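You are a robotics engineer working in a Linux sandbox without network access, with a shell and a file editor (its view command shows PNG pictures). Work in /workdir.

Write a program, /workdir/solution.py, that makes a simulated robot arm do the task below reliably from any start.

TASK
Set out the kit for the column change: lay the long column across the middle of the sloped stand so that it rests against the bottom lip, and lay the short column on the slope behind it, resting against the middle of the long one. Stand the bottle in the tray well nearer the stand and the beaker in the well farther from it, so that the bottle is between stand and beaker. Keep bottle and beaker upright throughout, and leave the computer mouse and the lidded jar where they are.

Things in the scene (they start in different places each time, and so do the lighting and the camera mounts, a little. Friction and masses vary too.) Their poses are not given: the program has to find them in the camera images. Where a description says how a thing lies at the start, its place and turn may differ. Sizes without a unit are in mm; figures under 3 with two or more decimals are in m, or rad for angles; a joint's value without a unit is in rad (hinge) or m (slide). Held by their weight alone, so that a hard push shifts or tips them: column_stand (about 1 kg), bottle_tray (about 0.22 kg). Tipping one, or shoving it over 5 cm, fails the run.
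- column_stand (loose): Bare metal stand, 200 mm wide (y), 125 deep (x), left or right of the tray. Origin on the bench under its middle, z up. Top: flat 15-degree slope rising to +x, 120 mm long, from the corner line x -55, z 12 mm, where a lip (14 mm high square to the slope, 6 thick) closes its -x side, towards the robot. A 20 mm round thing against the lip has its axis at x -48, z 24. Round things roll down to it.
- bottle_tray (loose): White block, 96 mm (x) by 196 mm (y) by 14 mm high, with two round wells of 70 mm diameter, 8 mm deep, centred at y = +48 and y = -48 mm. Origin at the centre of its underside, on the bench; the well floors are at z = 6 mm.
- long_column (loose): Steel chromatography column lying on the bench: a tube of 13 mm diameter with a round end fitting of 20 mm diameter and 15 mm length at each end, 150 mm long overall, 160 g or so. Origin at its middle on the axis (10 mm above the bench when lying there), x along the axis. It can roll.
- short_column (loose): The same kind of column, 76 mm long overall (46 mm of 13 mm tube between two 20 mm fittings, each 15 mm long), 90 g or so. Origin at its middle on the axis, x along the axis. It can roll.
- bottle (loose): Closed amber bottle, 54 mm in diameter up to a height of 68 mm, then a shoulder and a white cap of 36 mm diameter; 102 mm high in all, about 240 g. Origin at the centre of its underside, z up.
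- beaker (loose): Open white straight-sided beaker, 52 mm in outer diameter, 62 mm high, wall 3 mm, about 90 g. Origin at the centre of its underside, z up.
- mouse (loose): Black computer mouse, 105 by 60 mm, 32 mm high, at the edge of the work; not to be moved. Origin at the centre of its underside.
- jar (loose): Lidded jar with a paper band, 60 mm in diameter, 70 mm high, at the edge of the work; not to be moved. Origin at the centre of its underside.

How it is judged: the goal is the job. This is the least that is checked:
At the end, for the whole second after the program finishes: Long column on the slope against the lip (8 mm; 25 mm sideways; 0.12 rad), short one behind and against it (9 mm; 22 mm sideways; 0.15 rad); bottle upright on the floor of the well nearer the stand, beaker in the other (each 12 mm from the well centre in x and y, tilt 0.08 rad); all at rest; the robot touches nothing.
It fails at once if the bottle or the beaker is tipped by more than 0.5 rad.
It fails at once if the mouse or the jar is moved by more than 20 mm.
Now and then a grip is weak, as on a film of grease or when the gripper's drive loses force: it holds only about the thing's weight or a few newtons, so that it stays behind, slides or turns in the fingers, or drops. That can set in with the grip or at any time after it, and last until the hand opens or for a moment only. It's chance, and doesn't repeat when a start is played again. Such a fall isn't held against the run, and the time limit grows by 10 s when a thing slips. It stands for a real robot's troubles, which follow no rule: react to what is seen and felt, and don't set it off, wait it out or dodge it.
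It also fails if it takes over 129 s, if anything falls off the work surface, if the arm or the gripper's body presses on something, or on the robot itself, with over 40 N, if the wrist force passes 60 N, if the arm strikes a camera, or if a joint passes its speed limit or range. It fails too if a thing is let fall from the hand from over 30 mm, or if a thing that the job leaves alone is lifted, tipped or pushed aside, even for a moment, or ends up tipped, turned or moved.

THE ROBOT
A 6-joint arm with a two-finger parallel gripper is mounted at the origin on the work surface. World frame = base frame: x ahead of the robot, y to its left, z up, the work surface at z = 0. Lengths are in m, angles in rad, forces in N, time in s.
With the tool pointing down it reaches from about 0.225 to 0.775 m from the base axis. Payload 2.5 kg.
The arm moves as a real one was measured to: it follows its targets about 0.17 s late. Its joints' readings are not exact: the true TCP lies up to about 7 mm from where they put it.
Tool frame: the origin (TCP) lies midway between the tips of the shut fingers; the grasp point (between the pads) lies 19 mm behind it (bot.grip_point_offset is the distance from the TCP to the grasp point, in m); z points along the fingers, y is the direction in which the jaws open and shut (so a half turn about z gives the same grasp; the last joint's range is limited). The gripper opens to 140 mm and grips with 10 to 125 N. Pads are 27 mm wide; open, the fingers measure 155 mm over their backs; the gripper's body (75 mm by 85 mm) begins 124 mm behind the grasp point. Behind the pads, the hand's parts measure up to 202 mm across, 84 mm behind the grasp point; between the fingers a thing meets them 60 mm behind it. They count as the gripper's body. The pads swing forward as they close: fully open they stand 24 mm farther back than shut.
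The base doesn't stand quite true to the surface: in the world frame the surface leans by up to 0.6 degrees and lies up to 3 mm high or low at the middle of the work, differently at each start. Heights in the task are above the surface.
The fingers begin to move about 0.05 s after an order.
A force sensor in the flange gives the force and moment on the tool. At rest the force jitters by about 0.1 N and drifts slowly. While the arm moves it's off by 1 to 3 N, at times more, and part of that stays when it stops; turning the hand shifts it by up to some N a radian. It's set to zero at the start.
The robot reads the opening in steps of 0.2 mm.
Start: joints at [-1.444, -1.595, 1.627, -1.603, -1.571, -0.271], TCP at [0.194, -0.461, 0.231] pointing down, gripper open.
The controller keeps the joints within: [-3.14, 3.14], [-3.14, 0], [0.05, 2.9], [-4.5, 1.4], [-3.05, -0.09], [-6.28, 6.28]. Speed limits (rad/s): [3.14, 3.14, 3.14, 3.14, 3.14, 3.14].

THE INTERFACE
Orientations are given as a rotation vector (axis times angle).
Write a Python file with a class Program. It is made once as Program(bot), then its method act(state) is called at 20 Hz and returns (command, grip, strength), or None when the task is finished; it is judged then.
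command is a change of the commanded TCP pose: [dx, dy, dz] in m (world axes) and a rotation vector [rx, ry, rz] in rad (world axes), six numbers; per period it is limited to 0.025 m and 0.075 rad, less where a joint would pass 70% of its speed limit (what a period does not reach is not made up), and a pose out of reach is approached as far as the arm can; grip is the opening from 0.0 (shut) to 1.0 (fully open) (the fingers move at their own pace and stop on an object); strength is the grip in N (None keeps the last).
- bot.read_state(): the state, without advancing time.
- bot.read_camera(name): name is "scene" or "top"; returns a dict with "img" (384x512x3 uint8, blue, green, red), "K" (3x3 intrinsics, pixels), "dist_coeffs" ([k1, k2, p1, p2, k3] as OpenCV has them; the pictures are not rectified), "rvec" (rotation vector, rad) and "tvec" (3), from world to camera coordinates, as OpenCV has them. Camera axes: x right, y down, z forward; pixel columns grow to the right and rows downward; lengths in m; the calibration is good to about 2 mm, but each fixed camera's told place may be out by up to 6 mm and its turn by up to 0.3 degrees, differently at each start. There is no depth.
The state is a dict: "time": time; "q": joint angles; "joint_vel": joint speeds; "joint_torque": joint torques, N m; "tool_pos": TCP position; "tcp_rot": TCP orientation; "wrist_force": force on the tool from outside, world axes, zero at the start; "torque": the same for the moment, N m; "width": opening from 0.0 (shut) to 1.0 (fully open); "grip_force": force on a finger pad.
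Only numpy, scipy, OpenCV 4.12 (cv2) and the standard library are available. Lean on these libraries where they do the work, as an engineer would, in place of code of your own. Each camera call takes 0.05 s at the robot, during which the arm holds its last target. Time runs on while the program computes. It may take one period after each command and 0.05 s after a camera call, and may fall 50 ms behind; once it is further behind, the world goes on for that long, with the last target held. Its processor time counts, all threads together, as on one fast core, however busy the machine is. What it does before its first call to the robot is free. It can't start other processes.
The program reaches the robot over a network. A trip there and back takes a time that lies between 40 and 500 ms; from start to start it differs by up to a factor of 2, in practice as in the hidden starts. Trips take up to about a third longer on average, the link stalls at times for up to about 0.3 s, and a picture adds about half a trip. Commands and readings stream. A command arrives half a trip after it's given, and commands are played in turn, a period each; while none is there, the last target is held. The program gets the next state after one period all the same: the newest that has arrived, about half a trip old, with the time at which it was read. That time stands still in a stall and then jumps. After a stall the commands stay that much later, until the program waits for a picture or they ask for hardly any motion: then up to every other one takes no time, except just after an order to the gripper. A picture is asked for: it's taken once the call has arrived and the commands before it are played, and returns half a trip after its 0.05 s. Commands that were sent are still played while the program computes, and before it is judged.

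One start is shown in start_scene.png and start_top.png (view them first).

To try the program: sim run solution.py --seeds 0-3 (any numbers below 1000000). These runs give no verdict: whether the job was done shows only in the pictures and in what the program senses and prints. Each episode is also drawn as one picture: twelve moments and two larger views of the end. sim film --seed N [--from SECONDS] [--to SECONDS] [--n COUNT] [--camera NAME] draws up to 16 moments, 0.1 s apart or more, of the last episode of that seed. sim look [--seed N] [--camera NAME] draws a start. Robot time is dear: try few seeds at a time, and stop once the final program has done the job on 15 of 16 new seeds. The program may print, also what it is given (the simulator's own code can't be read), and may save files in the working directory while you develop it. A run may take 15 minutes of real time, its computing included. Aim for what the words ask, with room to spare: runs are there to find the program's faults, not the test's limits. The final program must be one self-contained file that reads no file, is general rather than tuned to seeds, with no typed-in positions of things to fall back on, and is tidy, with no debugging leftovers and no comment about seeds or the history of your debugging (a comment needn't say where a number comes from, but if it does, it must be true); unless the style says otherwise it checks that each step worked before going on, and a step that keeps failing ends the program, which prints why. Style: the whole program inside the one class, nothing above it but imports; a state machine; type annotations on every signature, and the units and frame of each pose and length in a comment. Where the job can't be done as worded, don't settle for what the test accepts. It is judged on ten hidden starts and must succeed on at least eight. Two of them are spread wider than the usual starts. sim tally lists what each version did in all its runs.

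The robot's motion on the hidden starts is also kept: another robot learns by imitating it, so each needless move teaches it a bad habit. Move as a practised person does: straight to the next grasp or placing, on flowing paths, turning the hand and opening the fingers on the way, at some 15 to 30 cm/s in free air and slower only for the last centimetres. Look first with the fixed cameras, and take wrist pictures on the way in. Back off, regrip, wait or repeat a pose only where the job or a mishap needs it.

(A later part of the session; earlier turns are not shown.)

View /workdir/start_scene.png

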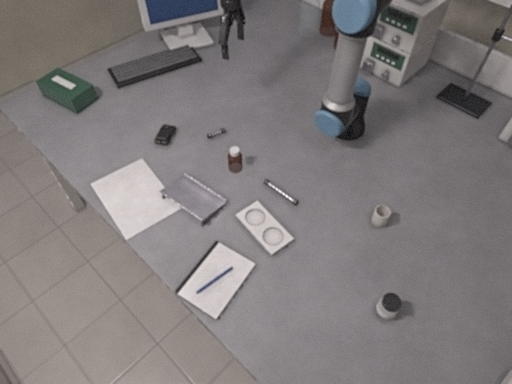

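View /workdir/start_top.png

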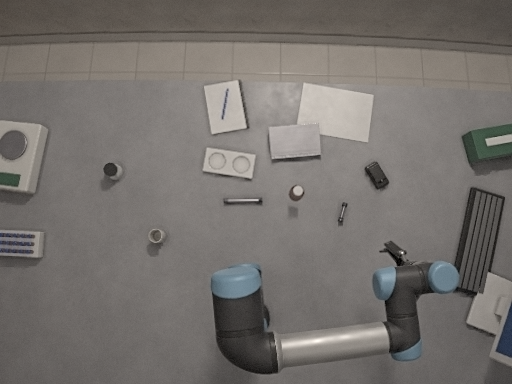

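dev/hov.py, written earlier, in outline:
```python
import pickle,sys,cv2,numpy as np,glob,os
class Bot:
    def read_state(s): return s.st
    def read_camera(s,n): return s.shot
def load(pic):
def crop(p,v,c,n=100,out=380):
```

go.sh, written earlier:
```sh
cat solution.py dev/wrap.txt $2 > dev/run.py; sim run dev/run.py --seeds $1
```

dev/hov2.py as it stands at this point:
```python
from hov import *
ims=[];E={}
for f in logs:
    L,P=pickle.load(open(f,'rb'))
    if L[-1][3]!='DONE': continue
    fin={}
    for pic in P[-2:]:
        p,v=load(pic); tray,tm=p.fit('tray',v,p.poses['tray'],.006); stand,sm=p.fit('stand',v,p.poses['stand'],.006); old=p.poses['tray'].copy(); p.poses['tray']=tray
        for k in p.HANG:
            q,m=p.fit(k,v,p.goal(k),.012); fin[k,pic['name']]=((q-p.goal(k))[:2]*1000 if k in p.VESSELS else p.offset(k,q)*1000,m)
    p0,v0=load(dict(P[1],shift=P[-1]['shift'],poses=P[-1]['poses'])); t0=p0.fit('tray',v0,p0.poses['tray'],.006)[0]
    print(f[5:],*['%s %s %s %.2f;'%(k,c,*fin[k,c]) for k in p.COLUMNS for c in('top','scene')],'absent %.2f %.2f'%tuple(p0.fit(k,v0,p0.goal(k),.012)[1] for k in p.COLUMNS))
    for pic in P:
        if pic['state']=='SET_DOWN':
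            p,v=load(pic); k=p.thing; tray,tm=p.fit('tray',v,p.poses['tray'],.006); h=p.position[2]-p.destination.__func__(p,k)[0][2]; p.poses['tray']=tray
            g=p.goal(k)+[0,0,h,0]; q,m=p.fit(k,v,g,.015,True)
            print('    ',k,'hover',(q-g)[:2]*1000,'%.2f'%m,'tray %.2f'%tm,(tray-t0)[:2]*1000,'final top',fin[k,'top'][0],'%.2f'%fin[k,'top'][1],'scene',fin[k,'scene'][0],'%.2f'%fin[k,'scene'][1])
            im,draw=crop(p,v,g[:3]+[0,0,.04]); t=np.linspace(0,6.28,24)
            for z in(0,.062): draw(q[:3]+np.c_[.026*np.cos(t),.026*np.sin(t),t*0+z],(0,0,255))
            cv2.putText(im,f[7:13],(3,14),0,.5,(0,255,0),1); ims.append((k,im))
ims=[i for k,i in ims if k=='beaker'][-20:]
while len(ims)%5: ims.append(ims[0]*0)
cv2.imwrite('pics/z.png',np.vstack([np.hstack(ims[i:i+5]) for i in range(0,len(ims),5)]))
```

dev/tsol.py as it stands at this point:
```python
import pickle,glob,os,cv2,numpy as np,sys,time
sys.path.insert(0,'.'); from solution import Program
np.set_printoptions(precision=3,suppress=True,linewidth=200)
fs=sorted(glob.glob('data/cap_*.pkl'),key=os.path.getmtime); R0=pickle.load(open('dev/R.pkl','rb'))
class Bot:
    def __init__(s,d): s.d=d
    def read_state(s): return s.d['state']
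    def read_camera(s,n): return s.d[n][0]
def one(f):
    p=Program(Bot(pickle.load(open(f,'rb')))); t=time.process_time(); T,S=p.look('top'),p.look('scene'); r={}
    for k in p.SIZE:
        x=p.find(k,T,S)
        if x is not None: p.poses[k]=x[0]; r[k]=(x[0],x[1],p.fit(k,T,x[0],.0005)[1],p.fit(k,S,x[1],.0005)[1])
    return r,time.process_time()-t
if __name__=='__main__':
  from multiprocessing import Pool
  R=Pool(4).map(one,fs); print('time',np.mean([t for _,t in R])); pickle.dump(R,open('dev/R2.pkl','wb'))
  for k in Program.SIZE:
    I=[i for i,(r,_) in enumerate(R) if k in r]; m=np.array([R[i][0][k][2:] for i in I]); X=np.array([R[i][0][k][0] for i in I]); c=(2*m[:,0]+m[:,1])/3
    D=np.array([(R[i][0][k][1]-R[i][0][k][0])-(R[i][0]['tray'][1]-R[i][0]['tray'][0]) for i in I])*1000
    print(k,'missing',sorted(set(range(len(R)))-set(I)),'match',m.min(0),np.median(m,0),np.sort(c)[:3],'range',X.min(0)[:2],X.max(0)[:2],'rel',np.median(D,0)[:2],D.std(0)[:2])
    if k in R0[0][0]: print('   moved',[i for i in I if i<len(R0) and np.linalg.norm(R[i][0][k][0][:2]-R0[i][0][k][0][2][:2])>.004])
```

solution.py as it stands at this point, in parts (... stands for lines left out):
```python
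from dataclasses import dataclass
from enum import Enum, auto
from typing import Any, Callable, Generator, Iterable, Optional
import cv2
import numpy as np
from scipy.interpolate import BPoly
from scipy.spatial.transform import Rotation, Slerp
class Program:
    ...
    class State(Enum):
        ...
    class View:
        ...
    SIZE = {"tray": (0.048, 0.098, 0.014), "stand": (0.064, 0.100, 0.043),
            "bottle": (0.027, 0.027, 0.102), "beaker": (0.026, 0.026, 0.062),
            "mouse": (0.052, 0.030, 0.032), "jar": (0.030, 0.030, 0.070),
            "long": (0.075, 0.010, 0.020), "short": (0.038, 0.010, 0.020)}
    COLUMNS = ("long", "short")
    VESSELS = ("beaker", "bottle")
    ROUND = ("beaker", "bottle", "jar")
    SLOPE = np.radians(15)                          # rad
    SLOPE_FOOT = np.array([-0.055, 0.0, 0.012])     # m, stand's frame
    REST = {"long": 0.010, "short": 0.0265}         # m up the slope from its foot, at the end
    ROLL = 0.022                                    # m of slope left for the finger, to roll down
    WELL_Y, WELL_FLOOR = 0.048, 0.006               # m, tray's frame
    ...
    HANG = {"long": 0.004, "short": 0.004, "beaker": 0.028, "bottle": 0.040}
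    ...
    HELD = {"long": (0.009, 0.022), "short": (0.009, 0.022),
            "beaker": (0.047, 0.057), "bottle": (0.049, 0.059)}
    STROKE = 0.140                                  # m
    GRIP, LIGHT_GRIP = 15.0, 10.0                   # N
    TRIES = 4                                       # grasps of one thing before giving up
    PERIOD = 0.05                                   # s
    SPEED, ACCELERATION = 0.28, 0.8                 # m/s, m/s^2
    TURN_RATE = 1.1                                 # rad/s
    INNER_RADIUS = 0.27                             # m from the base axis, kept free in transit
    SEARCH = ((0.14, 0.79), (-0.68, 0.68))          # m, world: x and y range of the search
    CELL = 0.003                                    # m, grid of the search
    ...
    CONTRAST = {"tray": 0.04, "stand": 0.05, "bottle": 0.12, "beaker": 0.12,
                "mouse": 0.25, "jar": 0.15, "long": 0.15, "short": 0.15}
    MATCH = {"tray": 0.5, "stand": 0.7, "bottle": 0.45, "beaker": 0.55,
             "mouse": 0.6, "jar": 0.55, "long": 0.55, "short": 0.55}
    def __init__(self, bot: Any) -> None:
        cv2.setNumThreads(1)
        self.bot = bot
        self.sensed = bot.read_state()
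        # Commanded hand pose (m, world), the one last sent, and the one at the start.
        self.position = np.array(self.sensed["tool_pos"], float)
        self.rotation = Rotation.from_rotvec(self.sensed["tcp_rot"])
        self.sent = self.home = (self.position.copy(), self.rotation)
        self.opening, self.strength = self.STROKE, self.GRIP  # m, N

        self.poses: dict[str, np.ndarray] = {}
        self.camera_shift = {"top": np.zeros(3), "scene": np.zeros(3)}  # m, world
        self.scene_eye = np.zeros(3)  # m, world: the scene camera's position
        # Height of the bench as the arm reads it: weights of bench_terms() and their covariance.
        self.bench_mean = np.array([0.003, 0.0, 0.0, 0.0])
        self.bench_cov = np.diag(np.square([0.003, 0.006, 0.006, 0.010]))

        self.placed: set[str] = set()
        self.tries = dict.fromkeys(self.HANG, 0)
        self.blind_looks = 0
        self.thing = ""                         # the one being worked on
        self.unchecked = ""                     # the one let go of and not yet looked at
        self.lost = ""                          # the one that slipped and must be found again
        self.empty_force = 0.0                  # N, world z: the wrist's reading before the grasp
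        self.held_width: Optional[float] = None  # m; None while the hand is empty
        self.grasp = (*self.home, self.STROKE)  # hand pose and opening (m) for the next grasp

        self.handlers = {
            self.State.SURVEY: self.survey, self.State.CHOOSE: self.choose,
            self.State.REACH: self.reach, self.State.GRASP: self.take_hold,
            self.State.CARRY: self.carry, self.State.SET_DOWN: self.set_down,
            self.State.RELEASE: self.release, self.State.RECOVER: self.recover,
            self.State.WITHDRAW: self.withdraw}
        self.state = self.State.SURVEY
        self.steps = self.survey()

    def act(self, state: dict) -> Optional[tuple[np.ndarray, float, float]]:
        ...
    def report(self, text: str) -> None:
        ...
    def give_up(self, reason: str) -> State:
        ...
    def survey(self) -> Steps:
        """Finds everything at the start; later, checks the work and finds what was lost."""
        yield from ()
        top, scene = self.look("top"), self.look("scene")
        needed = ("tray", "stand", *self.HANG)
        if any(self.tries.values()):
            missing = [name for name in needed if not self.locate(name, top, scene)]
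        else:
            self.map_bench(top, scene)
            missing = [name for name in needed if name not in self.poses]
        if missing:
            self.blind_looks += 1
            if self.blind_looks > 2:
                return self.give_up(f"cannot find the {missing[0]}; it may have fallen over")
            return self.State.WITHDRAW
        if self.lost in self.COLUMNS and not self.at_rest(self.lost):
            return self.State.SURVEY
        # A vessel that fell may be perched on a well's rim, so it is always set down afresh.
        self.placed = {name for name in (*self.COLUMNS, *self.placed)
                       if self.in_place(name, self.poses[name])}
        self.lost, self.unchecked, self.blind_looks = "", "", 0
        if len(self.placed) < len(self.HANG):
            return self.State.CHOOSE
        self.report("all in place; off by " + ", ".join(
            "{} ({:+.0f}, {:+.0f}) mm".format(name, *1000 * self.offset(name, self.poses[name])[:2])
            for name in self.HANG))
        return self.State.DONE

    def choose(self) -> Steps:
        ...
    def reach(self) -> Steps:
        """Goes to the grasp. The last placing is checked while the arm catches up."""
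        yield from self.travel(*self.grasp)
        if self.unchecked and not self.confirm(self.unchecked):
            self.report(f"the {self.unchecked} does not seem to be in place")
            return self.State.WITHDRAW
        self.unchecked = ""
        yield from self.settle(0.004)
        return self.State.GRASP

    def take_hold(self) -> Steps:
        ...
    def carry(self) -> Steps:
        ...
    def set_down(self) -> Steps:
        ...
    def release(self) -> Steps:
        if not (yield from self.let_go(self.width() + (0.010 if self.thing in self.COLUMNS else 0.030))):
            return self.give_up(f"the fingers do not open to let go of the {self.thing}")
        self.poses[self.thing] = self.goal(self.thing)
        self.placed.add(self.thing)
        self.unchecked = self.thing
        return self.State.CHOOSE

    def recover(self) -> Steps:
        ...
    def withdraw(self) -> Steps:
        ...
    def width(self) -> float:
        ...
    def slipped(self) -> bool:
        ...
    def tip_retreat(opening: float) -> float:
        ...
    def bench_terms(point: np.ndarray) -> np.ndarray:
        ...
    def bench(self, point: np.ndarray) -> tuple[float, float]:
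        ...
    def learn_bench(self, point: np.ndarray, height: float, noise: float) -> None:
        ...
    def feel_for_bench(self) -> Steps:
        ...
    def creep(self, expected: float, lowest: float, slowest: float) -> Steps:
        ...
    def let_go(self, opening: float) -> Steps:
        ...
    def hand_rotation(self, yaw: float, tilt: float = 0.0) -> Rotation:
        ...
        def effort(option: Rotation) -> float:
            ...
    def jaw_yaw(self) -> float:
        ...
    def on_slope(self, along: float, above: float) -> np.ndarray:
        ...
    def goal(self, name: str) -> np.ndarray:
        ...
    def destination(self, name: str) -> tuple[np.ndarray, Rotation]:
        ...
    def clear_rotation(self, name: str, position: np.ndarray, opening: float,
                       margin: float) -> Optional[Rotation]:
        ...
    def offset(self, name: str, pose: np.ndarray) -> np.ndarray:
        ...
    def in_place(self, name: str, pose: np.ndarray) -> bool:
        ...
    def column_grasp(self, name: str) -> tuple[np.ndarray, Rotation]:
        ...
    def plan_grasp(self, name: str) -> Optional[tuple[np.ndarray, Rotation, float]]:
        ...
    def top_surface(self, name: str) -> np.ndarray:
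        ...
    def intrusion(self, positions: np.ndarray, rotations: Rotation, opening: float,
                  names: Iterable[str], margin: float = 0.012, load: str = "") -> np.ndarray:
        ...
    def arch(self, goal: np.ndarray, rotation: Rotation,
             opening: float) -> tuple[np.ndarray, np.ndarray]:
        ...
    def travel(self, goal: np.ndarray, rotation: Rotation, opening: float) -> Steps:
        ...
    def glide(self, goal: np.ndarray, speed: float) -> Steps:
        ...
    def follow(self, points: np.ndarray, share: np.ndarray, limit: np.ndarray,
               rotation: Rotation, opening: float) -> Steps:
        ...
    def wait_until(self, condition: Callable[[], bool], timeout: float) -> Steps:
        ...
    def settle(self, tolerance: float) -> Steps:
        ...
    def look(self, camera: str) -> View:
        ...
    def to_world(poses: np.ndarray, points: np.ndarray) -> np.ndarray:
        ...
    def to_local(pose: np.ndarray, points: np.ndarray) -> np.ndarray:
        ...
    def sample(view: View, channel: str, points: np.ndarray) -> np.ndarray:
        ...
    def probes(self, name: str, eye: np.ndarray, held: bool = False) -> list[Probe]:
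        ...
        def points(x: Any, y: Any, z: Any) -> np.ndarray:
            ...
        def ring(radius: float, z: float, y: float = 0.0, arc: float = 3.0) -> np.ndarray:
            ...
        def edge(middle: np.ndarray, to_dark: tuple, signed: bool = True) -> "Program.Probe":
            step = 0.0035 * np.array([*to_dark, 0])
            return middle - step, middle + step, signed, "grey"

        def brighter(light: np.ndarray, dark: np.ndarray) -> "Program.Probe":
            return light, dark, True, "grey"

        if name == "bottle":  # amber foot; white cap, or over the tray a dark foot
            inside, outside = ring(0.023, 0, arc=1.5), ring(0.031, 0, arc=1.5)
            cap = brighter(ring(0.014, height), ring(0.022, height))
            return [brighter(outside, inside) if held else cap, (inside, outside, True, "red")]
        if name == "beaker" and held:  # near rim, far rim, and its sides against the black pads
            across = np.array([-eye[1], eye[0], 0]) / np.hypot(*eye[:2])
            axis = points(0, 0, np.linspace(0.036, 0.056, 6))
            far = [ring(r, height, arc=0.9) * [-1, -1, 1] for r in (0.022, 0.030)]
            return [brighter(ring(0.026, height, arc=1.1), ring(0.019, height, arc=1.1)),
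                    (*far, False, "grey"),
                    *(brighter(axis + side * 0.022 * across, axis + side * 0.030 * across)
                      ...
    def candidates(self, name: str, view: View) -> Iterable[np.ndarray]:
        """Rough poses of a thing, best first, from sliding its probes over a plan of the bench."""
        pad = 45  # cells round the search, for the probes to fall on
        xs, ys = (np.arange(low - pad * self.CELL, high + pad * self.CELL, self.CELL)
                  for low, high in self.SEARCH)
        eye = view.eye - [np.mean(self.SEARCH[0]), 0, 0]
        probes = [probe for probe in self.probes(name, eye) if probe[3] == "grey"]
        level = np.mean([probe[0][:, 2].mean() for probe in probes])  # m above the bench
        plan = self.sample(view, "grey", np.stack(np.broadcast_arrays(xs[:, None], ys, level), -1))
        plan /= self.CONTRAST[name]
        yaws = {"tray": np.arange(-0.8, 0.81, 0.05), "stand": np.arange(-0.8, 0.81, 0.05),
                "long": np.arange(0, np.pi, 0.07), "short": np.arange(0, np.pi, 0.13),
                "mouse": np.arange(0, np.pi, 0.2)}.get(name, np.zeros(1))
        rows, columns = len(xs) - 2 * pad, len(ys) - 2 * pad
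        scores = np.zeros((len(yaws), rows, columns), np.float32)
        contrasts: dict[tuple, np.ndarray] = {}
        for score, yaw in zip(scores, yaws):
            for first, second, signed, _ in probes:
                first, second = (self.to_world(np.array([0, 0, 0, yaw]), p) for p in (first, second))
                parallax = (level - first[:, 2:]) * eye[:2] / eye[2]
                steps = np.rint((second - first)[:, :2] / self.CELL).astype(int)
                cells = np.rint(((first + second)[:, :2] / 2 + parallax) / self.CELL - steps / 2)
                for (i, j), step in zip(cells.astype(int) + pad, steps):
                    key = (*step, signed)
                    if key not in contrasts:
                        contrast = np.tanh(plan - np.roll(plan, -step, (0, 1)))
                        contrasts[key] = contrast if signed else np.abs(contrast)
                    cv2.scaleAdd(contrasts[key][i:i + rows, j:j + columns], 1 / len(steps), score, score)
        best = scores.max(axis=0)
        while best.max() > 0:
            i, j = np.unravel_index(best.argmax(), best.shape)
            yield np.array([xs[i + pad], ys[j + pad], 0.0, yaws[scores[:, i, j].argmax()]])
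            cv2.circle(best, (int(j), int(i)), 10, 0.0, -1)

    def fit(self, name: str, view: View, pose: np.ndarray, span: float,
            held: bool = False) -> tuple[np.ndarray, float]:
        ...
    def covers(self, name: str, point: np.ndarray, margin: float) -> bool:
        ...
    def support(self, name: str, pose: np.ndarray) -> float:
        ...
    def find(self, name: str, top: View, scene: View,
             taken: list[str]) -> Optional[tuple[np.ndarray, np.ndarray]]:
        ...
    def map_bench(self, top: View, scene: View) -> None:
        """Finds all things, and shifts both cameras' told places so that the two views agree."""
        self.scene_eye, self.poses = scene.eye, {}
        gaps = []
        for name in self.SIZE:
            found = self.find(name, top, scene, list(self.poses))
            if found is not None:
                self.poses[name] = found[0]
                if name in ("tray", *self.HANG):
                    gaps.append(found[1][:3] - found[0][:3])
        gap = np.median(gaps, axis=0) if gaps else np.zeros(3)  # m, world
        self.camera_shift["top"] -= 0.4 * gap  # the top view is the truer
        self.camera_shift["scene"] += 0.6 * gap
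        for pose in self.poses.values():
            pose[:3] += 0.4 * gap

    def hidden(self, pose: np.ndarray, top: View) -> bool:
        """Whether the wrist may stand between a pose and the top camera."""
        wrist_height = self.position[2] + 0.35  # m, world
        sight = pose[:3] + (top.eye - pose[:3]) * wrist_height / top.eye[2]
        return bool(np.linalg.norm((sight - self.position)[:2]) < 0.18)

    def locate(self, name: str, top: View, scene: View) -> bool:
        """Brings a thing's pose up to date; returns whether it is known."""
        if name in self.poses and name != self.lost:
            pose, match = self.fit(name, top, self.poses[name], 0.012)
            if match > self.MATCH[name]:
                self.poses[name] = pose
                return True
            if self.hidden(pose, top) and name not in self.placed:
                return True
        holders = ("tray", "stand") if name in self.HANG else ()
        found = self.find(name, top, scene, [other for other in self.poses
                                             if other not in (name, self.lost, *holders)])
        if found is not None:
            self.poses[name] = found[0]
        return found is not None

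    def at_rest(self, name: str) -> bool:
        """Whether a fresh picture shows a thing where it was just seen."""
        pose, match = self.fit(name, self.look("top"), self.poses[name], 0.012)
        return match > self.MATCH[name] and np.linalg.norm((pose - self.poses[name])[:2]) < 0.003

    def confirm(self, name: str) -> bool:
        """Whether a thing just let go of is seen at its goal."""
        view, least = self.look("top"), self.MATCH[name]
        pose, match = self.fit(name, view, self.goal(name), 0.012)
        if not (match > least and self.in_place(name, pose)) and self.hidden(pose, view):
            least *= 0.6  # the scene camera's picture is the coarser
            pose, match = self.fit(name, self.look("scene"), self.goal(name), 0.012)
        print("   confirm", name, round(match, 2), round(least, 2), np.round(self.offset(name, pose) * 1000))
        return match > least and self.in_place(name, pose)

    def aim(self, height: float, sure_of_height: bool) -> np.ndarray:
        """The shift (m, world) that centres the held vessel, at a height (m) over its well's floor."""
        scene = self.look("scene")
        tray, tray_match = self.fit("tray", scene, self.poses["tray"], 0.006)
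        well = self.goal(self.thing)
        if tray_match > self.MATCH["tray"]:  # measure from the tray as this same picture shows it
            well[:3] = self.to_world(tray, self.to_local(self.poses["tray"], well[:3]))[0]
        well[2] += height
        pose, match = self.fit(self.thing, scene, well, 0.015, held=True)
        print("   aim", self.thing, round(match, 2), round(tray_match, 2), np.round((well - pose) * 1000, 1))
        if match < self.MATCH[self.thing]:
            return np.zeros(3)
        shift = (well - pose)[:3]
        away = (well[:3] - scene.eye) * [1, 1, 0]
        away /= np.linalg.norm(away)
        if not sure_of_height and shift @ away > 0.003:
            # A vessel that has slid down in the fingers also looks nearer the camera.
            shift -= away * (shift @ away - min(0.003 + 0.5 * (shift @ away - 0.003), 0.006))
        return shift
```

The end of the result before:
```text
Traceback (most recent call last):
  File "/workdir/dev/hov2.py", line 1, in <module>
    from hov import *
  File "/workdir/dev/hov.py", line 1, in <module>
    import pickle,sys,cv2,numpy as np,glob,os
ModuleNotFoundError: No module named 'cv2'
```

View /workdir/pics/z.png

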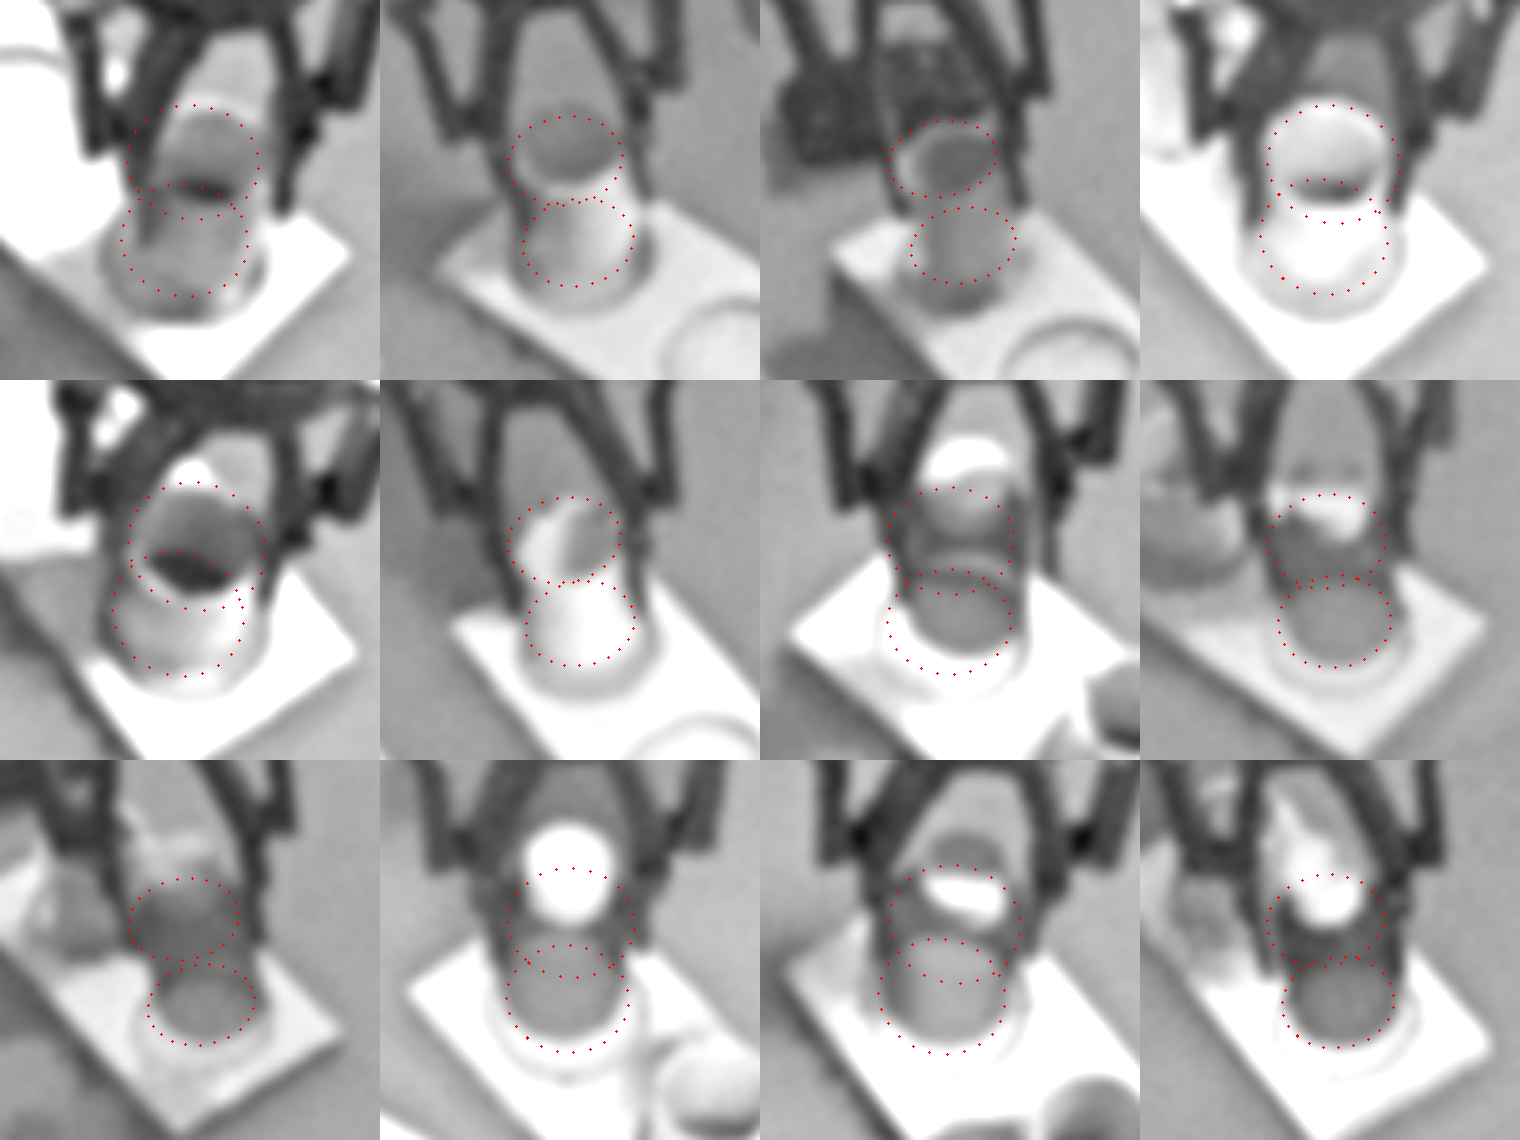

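```bash
cd /workdir; sed -i 's/h=p.position\[2\]-p.destination.__func__(p,k)\[0\]\[2\]/h=.02/' dev/hov2.py; python3 dev/hov2.py
```

```text
-0.008679.pkl long top [2.3 0.7 0.0] 0.86; long scene [-0.9  9.0  0.0] 0.58; short top [0.9 2.1 5.8] 0.89; short scene [ 1.3 10.3 23.4] 0.74; absent 0.27 0.25
     beaker hover [-8.6  2.2] 0.88 tray 0.60 [0.4 1.3] final top [-7.3  4.0] 0.75 scene [-3.4  4.0] 0.84
     bottle hover [-14.0  -2.1] 0.73 tray 0.60 [-0.2  0.7] final top [-11.7  -4.7] 0.54 scene [-5.8 -1.9] 0.67
-0.031497.pkl long top [ 1.7 -2.2 -3.0] 0.97; long scene [ -1.7  -6.9 -11.9] 0.71; short top [ -0.2  -2.3 -17.5] 0.95; short scene [-1.7  4.2 58.5] 0.73; absent 0.39 0.20
     beaker hover [-7.1 -4.7] 0.90 tray 0.61 [0.4 0.0] final top [-10.2  -0.1] 0.84 scene [-7.0  1.0] 0.80
     bottle hover [-3.1  3.1] 0.62 tray 0.51 [-1.6 -2.0] final top [-5.6  1.0] 0.57 scene [-4.9  1.2] 0.57
-0.022081.pkl long top [ 2.0 -5.0  0.0] 0.93; long scene [ 8.7 -0.6 29.6] 0.58; short top [ 0.6  2.2 11.7] 0.98; short scene [ -4.2   2.1 -29.2] 0.93; absent 0.66 0.37
     beaker hover [-3.5 -0.3] 0.91 tray 0.62 [0.0 1.8] final top [-7.9  5.9] 0.79 scene [-3.1  3.7] 0.77
     bottle hover [-8.3  1.5] 0.64 tray 0.54 [-0.2  0.2] final top [-7.6  5.8] 0.58 scene [-5.9  2.4] 0.60
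-0.021370.pkl long top [3.1 0.0 0.0] 0.85; long scene [-0.5  4.0  3.0] 0.75; short top [ 1.4 -1.2 -5.8] 0.72; short scene [ 0.9  5.9 -5.8] 0.82; absent 0.37 0.21
     beaker hover [-0.1 -2.9] 0.93 tray 0.61 [-0.4  0.7] final top [ 1.0 -3.9] 0.68 scene [ 1.3 -1.8] 0.71
     bottle hover [-3.1 -3.3] 0.71 tray 0.63 [-0.9 -1.8] final top [ 0.1 -4.4] 0.54 scene [ 0.0 -4.3] 0.64
-0.024243.pkl long top [ 4.3 -3.9 -5.9] 0.89; long scene [ 2.0  2.6 -3.0] 0.74; short top [-12.3   1.0   5.8] 0.76; short scene [ 2.4  5.6 17.5] 0.95; absent 0.39 0.26
     beaker hover [6.4 0.6] 0.97 tray 0.66 [-0.7 -0.2] final top [ 1.2 -1.6] 0.80 scene [ 3.9 -0.7] 0.77
     bottle hover [ 0.3 -0.6] 0.66 tray 0.77 [-0.9 -1.6] final top [ 3.4 -2.4] 0.60 scene [1.9 0.9] 0.64
-0.040957.pkl long top [ 1.8 -9.3 -3.0] 0.83; long scene [-2.3 -6.1 -3.0] 0.73; short top [  0.0  -0.9 -11.7] 0.83; short scene [-1.6  2.4 40.9] 0.82; absent 0.44 0.22
     beaker hover [-2.9 -2.4] 0.80 tray 0.54 [1.1 0.4] final top [-3.6  3.0] 0.79 scene [1.0 3.7] 0.66
     bottle hover [-3.1 -4.3] 0.77 tray 0.52 [-2.2 -0.2] final top [-0.4  0.7] 0.66 scene [-0.4 -3.0] 0.66
```

```bash
cd /workdir; cat > dev/hov2.py <<'E'
from hov import *
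ims=[];E={}
for f in logs[-int(sys.argv[1]):]:
    L,P=pickle.load(open(f,'rb'))
    if L[-1][3]!='DONE': continue
    fin={}; t0={}
    for i in(0,1):
        p0,v0=load(dict(P[i],shift=P[-1]['shift'],poses=P[-1]['poses'])); t0[P[i]['name']]=p0.fit('tray',v0,p0.poses['tray'],.006)[0]
    t=np.linspace(0,6.28,24); ring=lambda q,r,z:q[:3]+np.c_[r*np.cos(t),r*np.sin(t),t*0+z]
    row=[]
    for pic in P[-2:]:
        p,v=load(pic); p.poses['tray']=t0[pic['name']]; im,draw=crop(p,v,p.poses['tray'][:3]+[0,0,.04],130,470)
        for k in p.VESSELS:
            q,m=p.fit(k,v,p.goal(k),.012); fin[k,pic['name']]=((q-p.goal(k))[:2]*1000,m)
            draw(ring(p.goal(k),.035,.008),(0,255,0)); draw(ring(q,.026,0),(255,0,0)); draw(ring(q,.018,.102) if k=='bottle' else ring(q,.0245,.062),(0,0,255))
        cv2.putText(im,f[7:13],(3,14),0,.5,(0,255,0),1); ims.append(im)
    for pic in P:
        if pic['state']=='SET_DOWN':
            p,v=load(pic); k=p.thing; p.poses['tray']=t0['scene']
            g=p.goal(k)+[0,0,.02,0]; q,m=p.fit(k,v,g,.015,True)
            print(f[7:13],k,'hover',(q-g)[:2]*1000,'%.2f'%m,'final top',fin[k,'top'][0],'%.2f'%fin[k,'top'][1],'scene',fin[k,'scene'][0],'%.2f'%fin[k,'scene'][1])
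while len(ims)%4: ims.append(ims[0]*0)
cv2.imwrite('pics/z.png',np.vstack([np.hstack(ims[i:i+4]) for i in range(0,len(ims),4)]))
E
python3 dev/hov2.py 6
```

View /workdir/pics/z.png

```text
.00867 beaker hover [-8.5  3.6] 0.88 final top [-7.1  5.2] 0.75 scene [-4.4  4.7] 0.84
.00867 bottle hover [-12.5  -1.7] 0.73 final top [-12.3  -3.3] 0.54 scene [-7.7 -1.0] 0.67
.03149 beaker hover [-6.8 -4.7] 0.90 final top [-8.1 -1.3] 0.84 scene [-6.2  0.1] 0.80
.03149 bottle hover [-3.8  1.0] 0.62 final top [-4.9  0.0] 0.57 scene [-3.4  0.3] 0.57
.02208 beaker hover [-4.6  1.8] 0.91 final top [-7.1  5.3] 0.79 scene [-4.7  4.4] 0.77
.02208 bottle hover [-7.6  1.7] 0.64 final top [-7.1  5.5] 0.58 scene [-3.7  2.8] 0.59
.02137 beaker hover [ 0.0 -2.4] 0.93 final top [ 1.2 -3.1] 0.68 scene [ 2.4 -0.3] 0.71
.02137 bottle hover [-2.4 -5.4] 0.71 final top [-0.4 -3.9] 0.54 scene [ 0.3 -2.8] 0.64
.02424 beaker hover [5.7 0.3] 0.97 final top [ 2.2 -1.0] 0.80 scene [ 2.1 -1.5] 0.77
.02424 bottle hover [ 0.0 -2.2] 0.66 final top [ 2.8 -1.2] 0.60 scene [ 2.8 -0.6] 0.64
.04095 beaker hover [-1.1 -2.1] 0.80 final top [-1.6  2.7] 0.79 scene [-1.3  5.6] 0.66
.04095 bottle hover [-4.0 -4.9] 0.77 final top [-1.9  1.0] 0.66 scene [-0.7 -1.2] 0.66
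```

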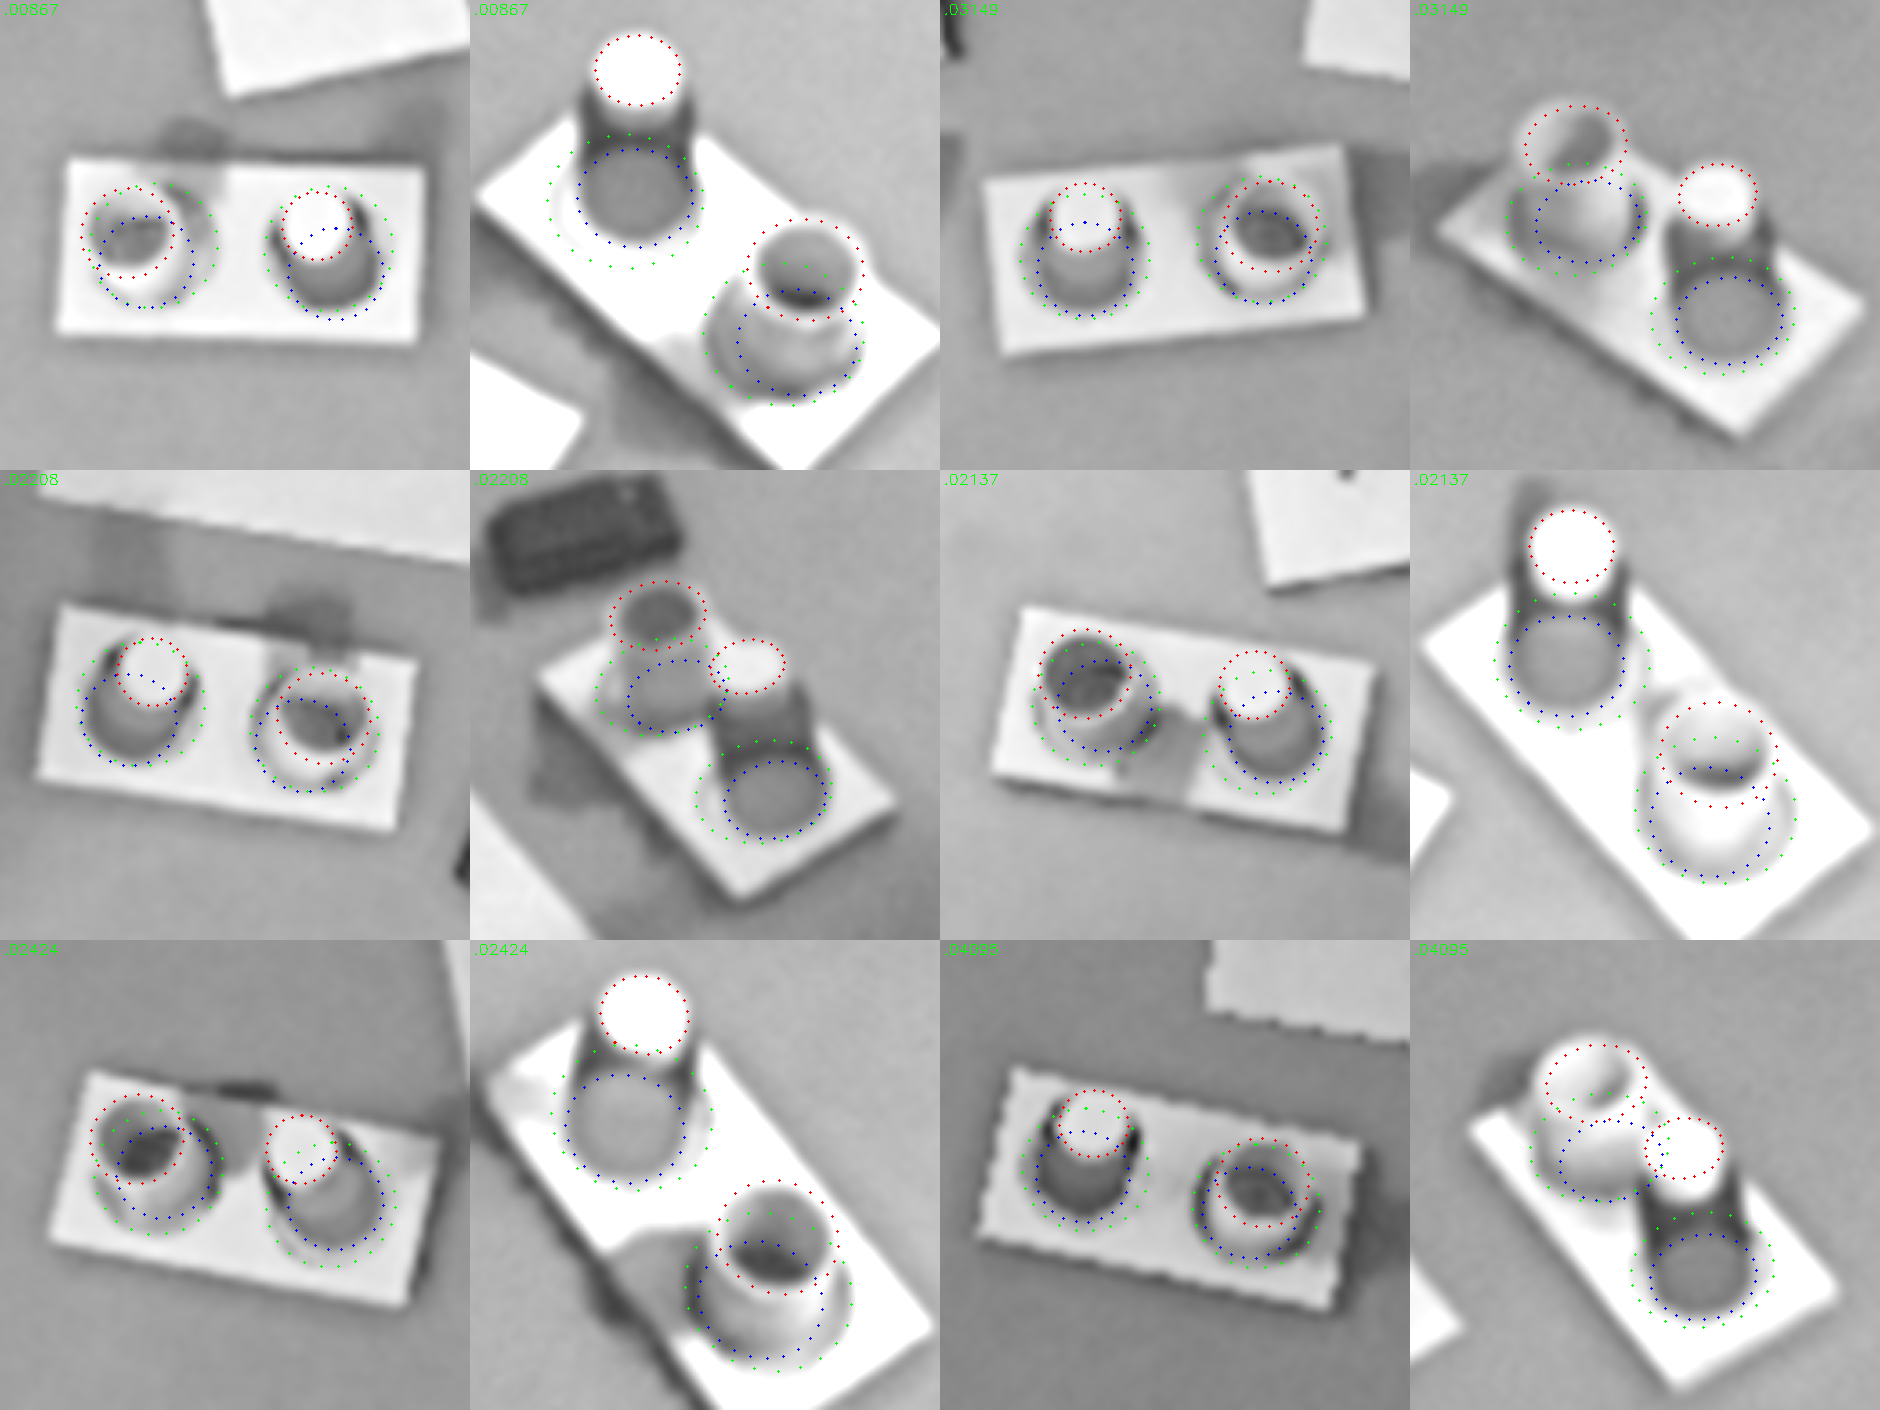

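```bash
cd /workdir; python3 - <<'E'
s=open('solution.py').read()
def rep(a,b):
    global s
    assert a in s,a
    s=s.replace(a,b)
rep('''        if name == "bottle":  # amber foot; white cap, or over the tray a dark foot
            inside, outside = ring(0.023, 0, arc=1.5), ring(0.031, 0, arc=1.5)
            cap = brighter(ring(0.014, height), ring(0.022, height))
            return [brighter(outside, inside) if held else cap, (inside, outside, True, "red")]
''','''        if name == "bottle":  # dark amber foot, and the white cap unless the hand shades it
            inside, outside = ring(0.0215, 0, arc=1.5), ring(0.0295, 0, arc=1.5)
            foot = [brighter(outside, inside), (inside, outside, True, "red")]
            return foot if held else [*foot, brighter(ring(0.014, height), ring(0.022, height))]
''')
rep("brighter(ring(0.026, height, arc=1.1), ring(0.019, height, arc=1.1))","brighter(ring(0.025, height, arc=1.1), ring(0.018, height, arc=1.1))")
rep('''        probes = [probe for probe in self.probes(name, eye) if probe[3] == "grey"]
''','''        probes = self.probes(name, eye)
        if name == "bottle":  # only its cap looks the same from everywhere
            probes = probes[-1:]
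''')
a=s.index("        gaps = []\n"); b=s.index("        self.camera_shift[\"top\"] -=")
s=s[:a]+'''        gap = np.zeros(3)  # m, world
        for name in self.SIZE:
            found = self.find(name, top, scene, list(self.poses))
            if found is not None:
                self.poses[name] = found[0]
                if name == "tray":
                    gap = (found[1] - found[0])[:3]
'''+s[b:]
rep("so that the two views agree.","so that they agree on the tray.")
a=s.index("    def locate(self"); b=s.index("        holders = (")
s=s[:a]+'''    def track(self, name: str, top: View) -> Optional[np.ndarray]:
        """A thing's pose if it is seen about where it is believed to be, or None."""
        # The columns lie side by side at the end: a wide search could take one for the other.
        for span in (0.004, 0.012):
            pose, match = self.fit(name, top, self.poses[name], span)
            if match > self.MATCH[name] + (0.1 if span < 0.01 else 0.0):
                return pose
        return None

    def locate(self, name: str, top: View, scene: View) -> bool:
        """Brings a thing's pose up to date; returns whether it is known."""
        if name != self.lost:
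            pose = self.track(name, top)
            if pose is not None:
                # The holders were measured best while empty; keep that unless they have shifted.
                if name in self.HANG or np.linalg.norm((pose - self.poses[name])[:2]) > 0.004:
                    self.poses[name] = pose
                return True
            if self.hidden(self.poses[name], top) and name not in self.placed:
                return True
'''+s[b:]
a=s.index("    def at_rest(self"); b=s.index("    def aim(self")
s=s[:a]+'''    def at_rest(self, name: str) -> bool:
        """Whether a fresh picture shows a thing where it was just seen."""
        pose, _ = self.fit(name, self.look("top"), self.poses[name], 0.006)
        return bool(np.linalg.norm((pose - self.poses[name])[:2]) < 0.002)

    def confirm_placings(self) -> bool:
        """Looks at the things let go of; one that the wrist hides is left for the next look."""
        top = self.look("top")
        for name in list(self.unchecked):
            pose = self.track(name, top)
            print("   confirm", name, pose is not None and np.round(self.offset(name, pose) * 1000), self.hidden(self.poses[name], top))
            if pose is not None and self.in_place(name, pose):
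                self.unchecked.remove(name)
            elif not self.hidden(self.poses[name], top):
                self.report(f"the {name} does not seem to be in place")
                return False
        return True

'''+s[b:]
rep('''        if self.unchecked and not self.confirm(self.unchecked):
            self.report(f"the {self.unchecked} does not seem to be in place")
            return self.State.WITHDRAW
        self.unchecked = ""
''','''        if self.unchecked and not self.confirm_placings():
            return self.State.WITHDRAW
''')
rep("self.unchecked = self.thing","self.unchecked.add(self.thing)")
rep('''self.unchecked = ""                     # the one let go of and not yet looked at''','''self.unchecked: set[str] = set()        # those let go of and not yet looked at''')
rep('''self.lost, self.unchecked, self.blind_looks = "", "", 0''','''self.lost, self.unchecked, self.blind_looks = "", set(), 0''')
rep('''        if self.lost in self.COLUMNS and not self.at_rest(self.lost):
            return self.State.SURVEY
''','''        if self.lost in self.COLUMNS and not self.at_rest(self.lost):
            self.rolling_looks += 1
            if self.rolling_looks > 20:
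                return self.give_up(f"the {self.lost} column does not come to rest")
            return self.State.SURVEY
''')
rep("        self.blind_looks = 0\n","        self.blind_looks = self.rolling_looks = 0\n")
rep('''        tray, tray_match = self.fit("tray", scene, self.poses["tray"], 0.006)
        well = self.goal(self.thing)
        if tray_match > self.MATCH["tray"]:  # measure from the tray as this same picture shows it
            well[:3] = self.to_world(tray, self.to_local(self.poses["tray"], well[:3]))[0]
        well[2] += height
''','''        well = self.goal(self.thing) + [0, 0, height, 0]
''')
rep("round(tray_match, 2), ","")
open('solution.py','w').write(s)
E
sed -i 's/x=p.find(k,T,S)/x=p.find(k,T,S,list(p.poses))/' dev/tsol.py; export OMP_NUM_THREADS=1 OPENBLAS_NUM_THREADS=1; python3 dev/tsol.py; python3 dev/hov2.py 6; bash dev/go.sh 6-13 | grep -v drawn
```

```text
time 0.5604246666041668
tray missing [] match [0.851 0.748] [0.924 0.845] [0.82  0.845 0.857] range [ 0.521 -0.325] [0.695 0.34 ] rel [0. 0.] [0. 0.]
   moved []
stand missing [] match [0.878 0.763] [1.    0.933] [0.908 0.914 0.921] range [ 0.521 -0.324] [0.687 0.31 ] rel [3.8 1.2] [4.818 3.28 ]
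   moved []
bottle missing [] match [0.745 0.553] [0.828 0.769] [0.721 0.743 0.744] range [ 0.274 -0.414] [0.536 0.425] rel [ 0.  -0.8] [2.128 2.288]
   moved []
beaker missing [] match [0.836 0.238] [0.966 0.807] [0.733 0.747 0.749] range [ 0.29  -0.424] [0.554 0.438] rel [2.  1.2] [2.448 2.387]
   moved []
mouse missing [] match [0.604 0.539] [0.924 0.699] [0.665 0.666 0.729] range [ 0.451 -0.653] [ 0.612 -0.36 ] rel [ 1.6 -0.6] [5.977 8.132]
jar missing [] match [0.706 0.17 ] [0.956 0.969] [0.596 0.651 0.718] range [ 0.324 -0.091] [0.599 0.583] rel [5.6 2.4] [5.408 4.175]
long missing [] match [0.663 0.473] [0.921 0.749] [0.62  0.744 0.767] range [ 0.281 -0.433] [0.551 0.421] rel [-0.6 -0.4] [2.174 2.73 ]
   moved []
short missing [] match [0.767 0.454] [0.933 0.751] [0.733 0.744 0.766] range [ 0.289 -0.417] [0.541 0.452] rel [0. 0.] [3.25  2.892]
   moved []
.00867 beaker hover [-8.1  4.0] 0.89 final top [-7.1  5.2] 0.75 scene [-4.4  4.7] 0.84
.00867 bottle hover [-11.1   0.0] 0.73 final top [-9.8 -2.1] 0.73 scene [-8.9 -1.6] 0.81
.03149 beaker hover [-6.5 -4.3] 0.91 final top [-8.1 -1.3] 0.84 scene [-6.2  0.1] 0.80
.03149 bottle hover [-2.2  2.6] 0.62 final top [-4.9 -0.3] 0.72 scene [-3.3  0.6] 0.71
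.02208 beaker hover [-4.4  1.9] 0.92 final top [-7.1  5.3] 0.79 scene [-4.7  4.4] 0.77
.02208 bottle hover [-6.8  3.6] 0.64 final top [-6.1  4.9] 0.75 scene [-4.0  3.3] 0.73
.02137 beaker hover [ 0.7 -1.9] 0.94 final top [ 1.2 -3.1] 0.68 scene [ 2.4 -0.3] 0.71
.02137 bottle hover [-0.7 -4.2] 0.71 final top [ 0.0 -3.9] 0.71 scene [ 0.3 -3.6] 0.77
.02424 beaker hover [6.1 0.4] 0.98 final top [ 2.2 -1.0] 0.80 scene [ 2.1 -1.5] 0.77
.02424 bottle hover [ 1.5 -1.0] 0.66 final top [ 2.7 -1.2] 0.74 scene [ 3.3 -0.6] 0.77
.04095 beaker hover [-0.8 -1.5] 0.82 final top [-1.6  2.7] 0.79 scene [-1.3  5.6] 0.66
.04095 bottle hover [-2.9 -3.1] 0.77 final top [-0.4  1.0] 0.81 scene [-0.7 -2.1] 0.79
seed 6: ran (34.44 s, 0.55 s of it while the program computed)
  peaks (forces smoothed over 0.04 s; joint_speed as a share of its limit): {'wrist_N': 24.92, 'joint_speed': 0.46}
  printed:
    KEY -0.044795
      4.7 s  bench at +6.8 mm, expected +3.0 sd 3.2
      8.1 s  long set down -0.3 mm
       confirm long [2. 1. 3.] False
     11.2 s  bench at +6.5 mm, expected +6.4 sd 1.5
     15.4 s  short set down -0.2 mm
       confirm short [ 1. -2.  6.] True
       aim beaker 0.78 [-4.2 -6.1  0.   0. ]
     23.4 s  beaker set down +0.2 mm
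       confirm beaker [-3. -1.  0.] False
       aim bottle 0.67 [4.6 5.4 0.  0. ]
     30.5 s  bottle set down -0.3 mm
     32.7 s  all in place; off by long (+2, +1) mm, short (+1, -2) mm, beaker (-2, -0) mm, bottle (+1, +6) mm
seed 7: ran (36.38 s, 0.56 s of it while the program computed)
  peaks (forces smoothed over 0.04 s; joint_speed as a share of its limit): {'wrist_N': 22.26, 'joint_speed': 0.44}
  printed:
    KEY -0.025492
      5.2 s  bench at +9.4 mm, expected +3.0 sd 3.9
      9.8 s  long set down -1.1 mm
       confirm long [ 3.  3. -6.] False
     12.9 s  bench at +6.5 mm, expected +7.1 sd 1.4
     16.7 s  short set down -0.9 mm
       confirm short [  4.   3. -47.] True
       aim beaker 0.93 [ 0.4 -1.3  0.   0. ]
     22.9 s  beaker set down +1.3 mm
       confirm beaker [1. 0. 0.] False
       aim bottle 0.69 [ 4.7 -0.1  0.   0. ]
     32.4 s  bottle set down +1.9 mm
     34.7 s  all in place; off by long (+5, +3) mm, short (+4, +5) mm, beaker (+1, +0) mm, bottle (+2, -0) mm
seed 8: ran (45.63 s, 0.57 s of it while the program computed)
  peaks (forces smoothed over 0.04 s; joint_speed as a share of its limit): {'wrist_N': 27.28, 'joint_speed': 0.32}
  printed:
    KEY -0.053861
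      7.0 s  bench at +3.6 mm, expected +3.0 sd 3.3
      9.9 s  long set down +0.4 mm
       confirm long [ 2. -1.  3.] False
     13.6 s  bench at +4.0 mm, expected +3.4 sd 2.1
     18.0 s  short set down +0.6 mm
       confirm short [ 2. -2.  0.] False
       aim beaker 0.76 [4.3 9.2 0.  0. ]
     26.3 s  beaker set down -0.1 mm
       confirm beaker [2. 6. 0.] False
     31.4 s  lost a proper hold on the bottle
       aim bottle 0.64 [-0.4  1.   0.   0. ]
     41.5 s  bottle set down +0.0 mm
     43.9 s  all in place; off by long (+3, -1) mm, short (+2, -2) mm, beaker (+2, +6) mm, bottle (+1, +2) mm
seed 9: ran (35.88 s, 0.55 s of it while the program computed)
  peaks (forces smoothed over 0.04 s; joint_speed as a share of its limit): {'wrist_N': 25.52, 'joint_speed': 0.44}
  printed:
    KEY -0.014722
      4.3 s  bench at +3.2 mm, expected +3.0 sd 3.1
      7.7 s  long set down +0.6 mm
       confirm long [ 3. -1.  0.] False
     10.5 s  bench at +5.4 mm, expected +3.4 sd 2.1
     14.7 s  short set down -0.2 mm
       confirm short [2. 3. 0.] False
       aim beaker 0.87 [4.6 2.5 0.  0. ]
     23.2 s  beaker set down -0.6 mm
       confirm beaker [4. 2. 0.] False
       aim bottle 0.75 [4.2 2.6 0.  0. ]
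     31.8 s  bottle set down +0.9 mm
     34.1 s  all in place; off by long (+3, -1) mm, short (+2, +3) mm, beaker (+4, +2) mm, bottle (+4, +1) mm
seed 10: ran (36.44 s, 0.53 s of it while the program computed)
  peaks (forces smoothed over 0.04 s; joint_speed as a share of its limit): {'wrist_N': 20.01, 'joint_speed': 0.3}
  printed:
    KEY -0.049165
      5.2 s  bench at +7.0 mm, expected +3.0 sd 3.5
      8.7 s  long set down -0.2 mm
       confirm long [ 1.  1. -3.] False
     14.1 s  bench at +5.3 mm, expected +5.6 sd 2.2
     18.3 s  short set down -0.1 mm
       confirm short [ 1. -2. -6.] True
       aim beaker 0.83 [ 5.  -0.6  0.   0. ]
     24.8 s  beaker set down +0.2 mm
       confirm beaker [1. 4. 0.] True
       aim bottle 0.67 [8.1 2.5 0.  0. ]
     32.2 s  bottle set down -0.5 mm
     34.7 s  all in place; off by long (+2, +2) mm, short (+1, -3) mm, beaker (+1, +4) mm, bottle (+5, +2) mm
seed 11: ran (38.33 s, 0.49 s of it while the program computed)
  peaks (forces smoothed over 0.04 s; joint_speed as a share of its limit): {'wrist_N': 24.66, 'joint_speed': 0.35}
  printed:
    KEY -0.010399
      4.2 s  bench at +1.3 mm, expected +3.0 sd 3.1
      8.3 s  long set down -2.0 mm
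       confirm long [ 2. -4.  3.] False
     12.6 s  bench at +3.3 mm, expected +1.9 sd 2.6
     18.3 s  short set down +0.4 mm
       confirm short [ 1.  3. -6.] True
       aim beaker 0.91 [  1.9 -10.4   0.    0. ]
     25.0 s  beaker set down +1.4 mm
       confirm beaker [-0. -0.  0.] False
       aim bottle 0.73 [ 4.4 -6.9  0.   0. ]
     34.1 s  bottle set down +1.4 mm
     36.5 s  all in place; off by long (+2, -5) mm, short (+0, +3) mm, beaker (-0, -0) mm, bottle (+2, +1) mm
seed 12: ran (32.52 s, 0.48 s of it while the program computed)
  peaks (forces smoothed over 0.04 s; joint_speed as a share of its limit): {'wrist_N': 28.37, 'joint_speed': 0.32}
  printed:
    KEY -0.032911
      4.4 s  bench at +5.4 mm, expected +3.0 sd 3.1
      8.2 s  long set down +3.0 mm
       confirm long [ 4. -1. -6.] True
     10.6 s  bench at +6.1 mm, expected +5.8 sd 1.6
     13.8 s  short set down +0.6 mm
       confirm short [ 2.  1. 12.] True
       aim beaker 0.93 [-2.4 -1.1  0.   0. ]
     21.5 s  beaker set down +0.9 mm
       confirm beaker [-2. -5.  0.] True
       aim bottle 0.72 [0.4 0.3 0.  0. ]
     28.0 s  bottle set down +1.6 mm
     30.7 s  all in place; off by long (+4, -1) mm, short (+3, +1) mm, beaker (-3, -4) mm, bottle (+2, +1) mm
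seed 13: ran (35.58 s, 0.54 s of it while the program computed)
  peaks (forces smoothed over 0.04 s; joint_speed as a share of its limit): {'wrist_N': 24.35, 'joint_speed': 0.34}
  printed:
    KEY -0.016797
      4.5 s  bench at +4.5 mm, expected +3.0 sd 3.2
      8.9 s  long set down -0.7 mm
       confirm long [-12. -14.  -3.] True
     11.3 s  bench at +3.9 mm, expected +4.1 sd 1.2
     14.7 s  short set down -0.2 mm
       confirm short [  2.  -1. -18.] False
       confirm long [3. 0. 0.] False
       aim beaker 0.96 [1.4 1.4 0.  0. ]
     23.6 s  beaker set down +0.8 mm
       confirm beaker [0. 1. 0.] False
       aim bottle 0.66 [ 2.6 -0.4  0.   0. ]
     31.7 s  bottle set down -0.5 mm
     33.9 s  all in place; off by long (+3, +0) mm, short (+2, -1) mm, beaker (+0, +1) mm, bottle (+3, +1) mm
8 run
```

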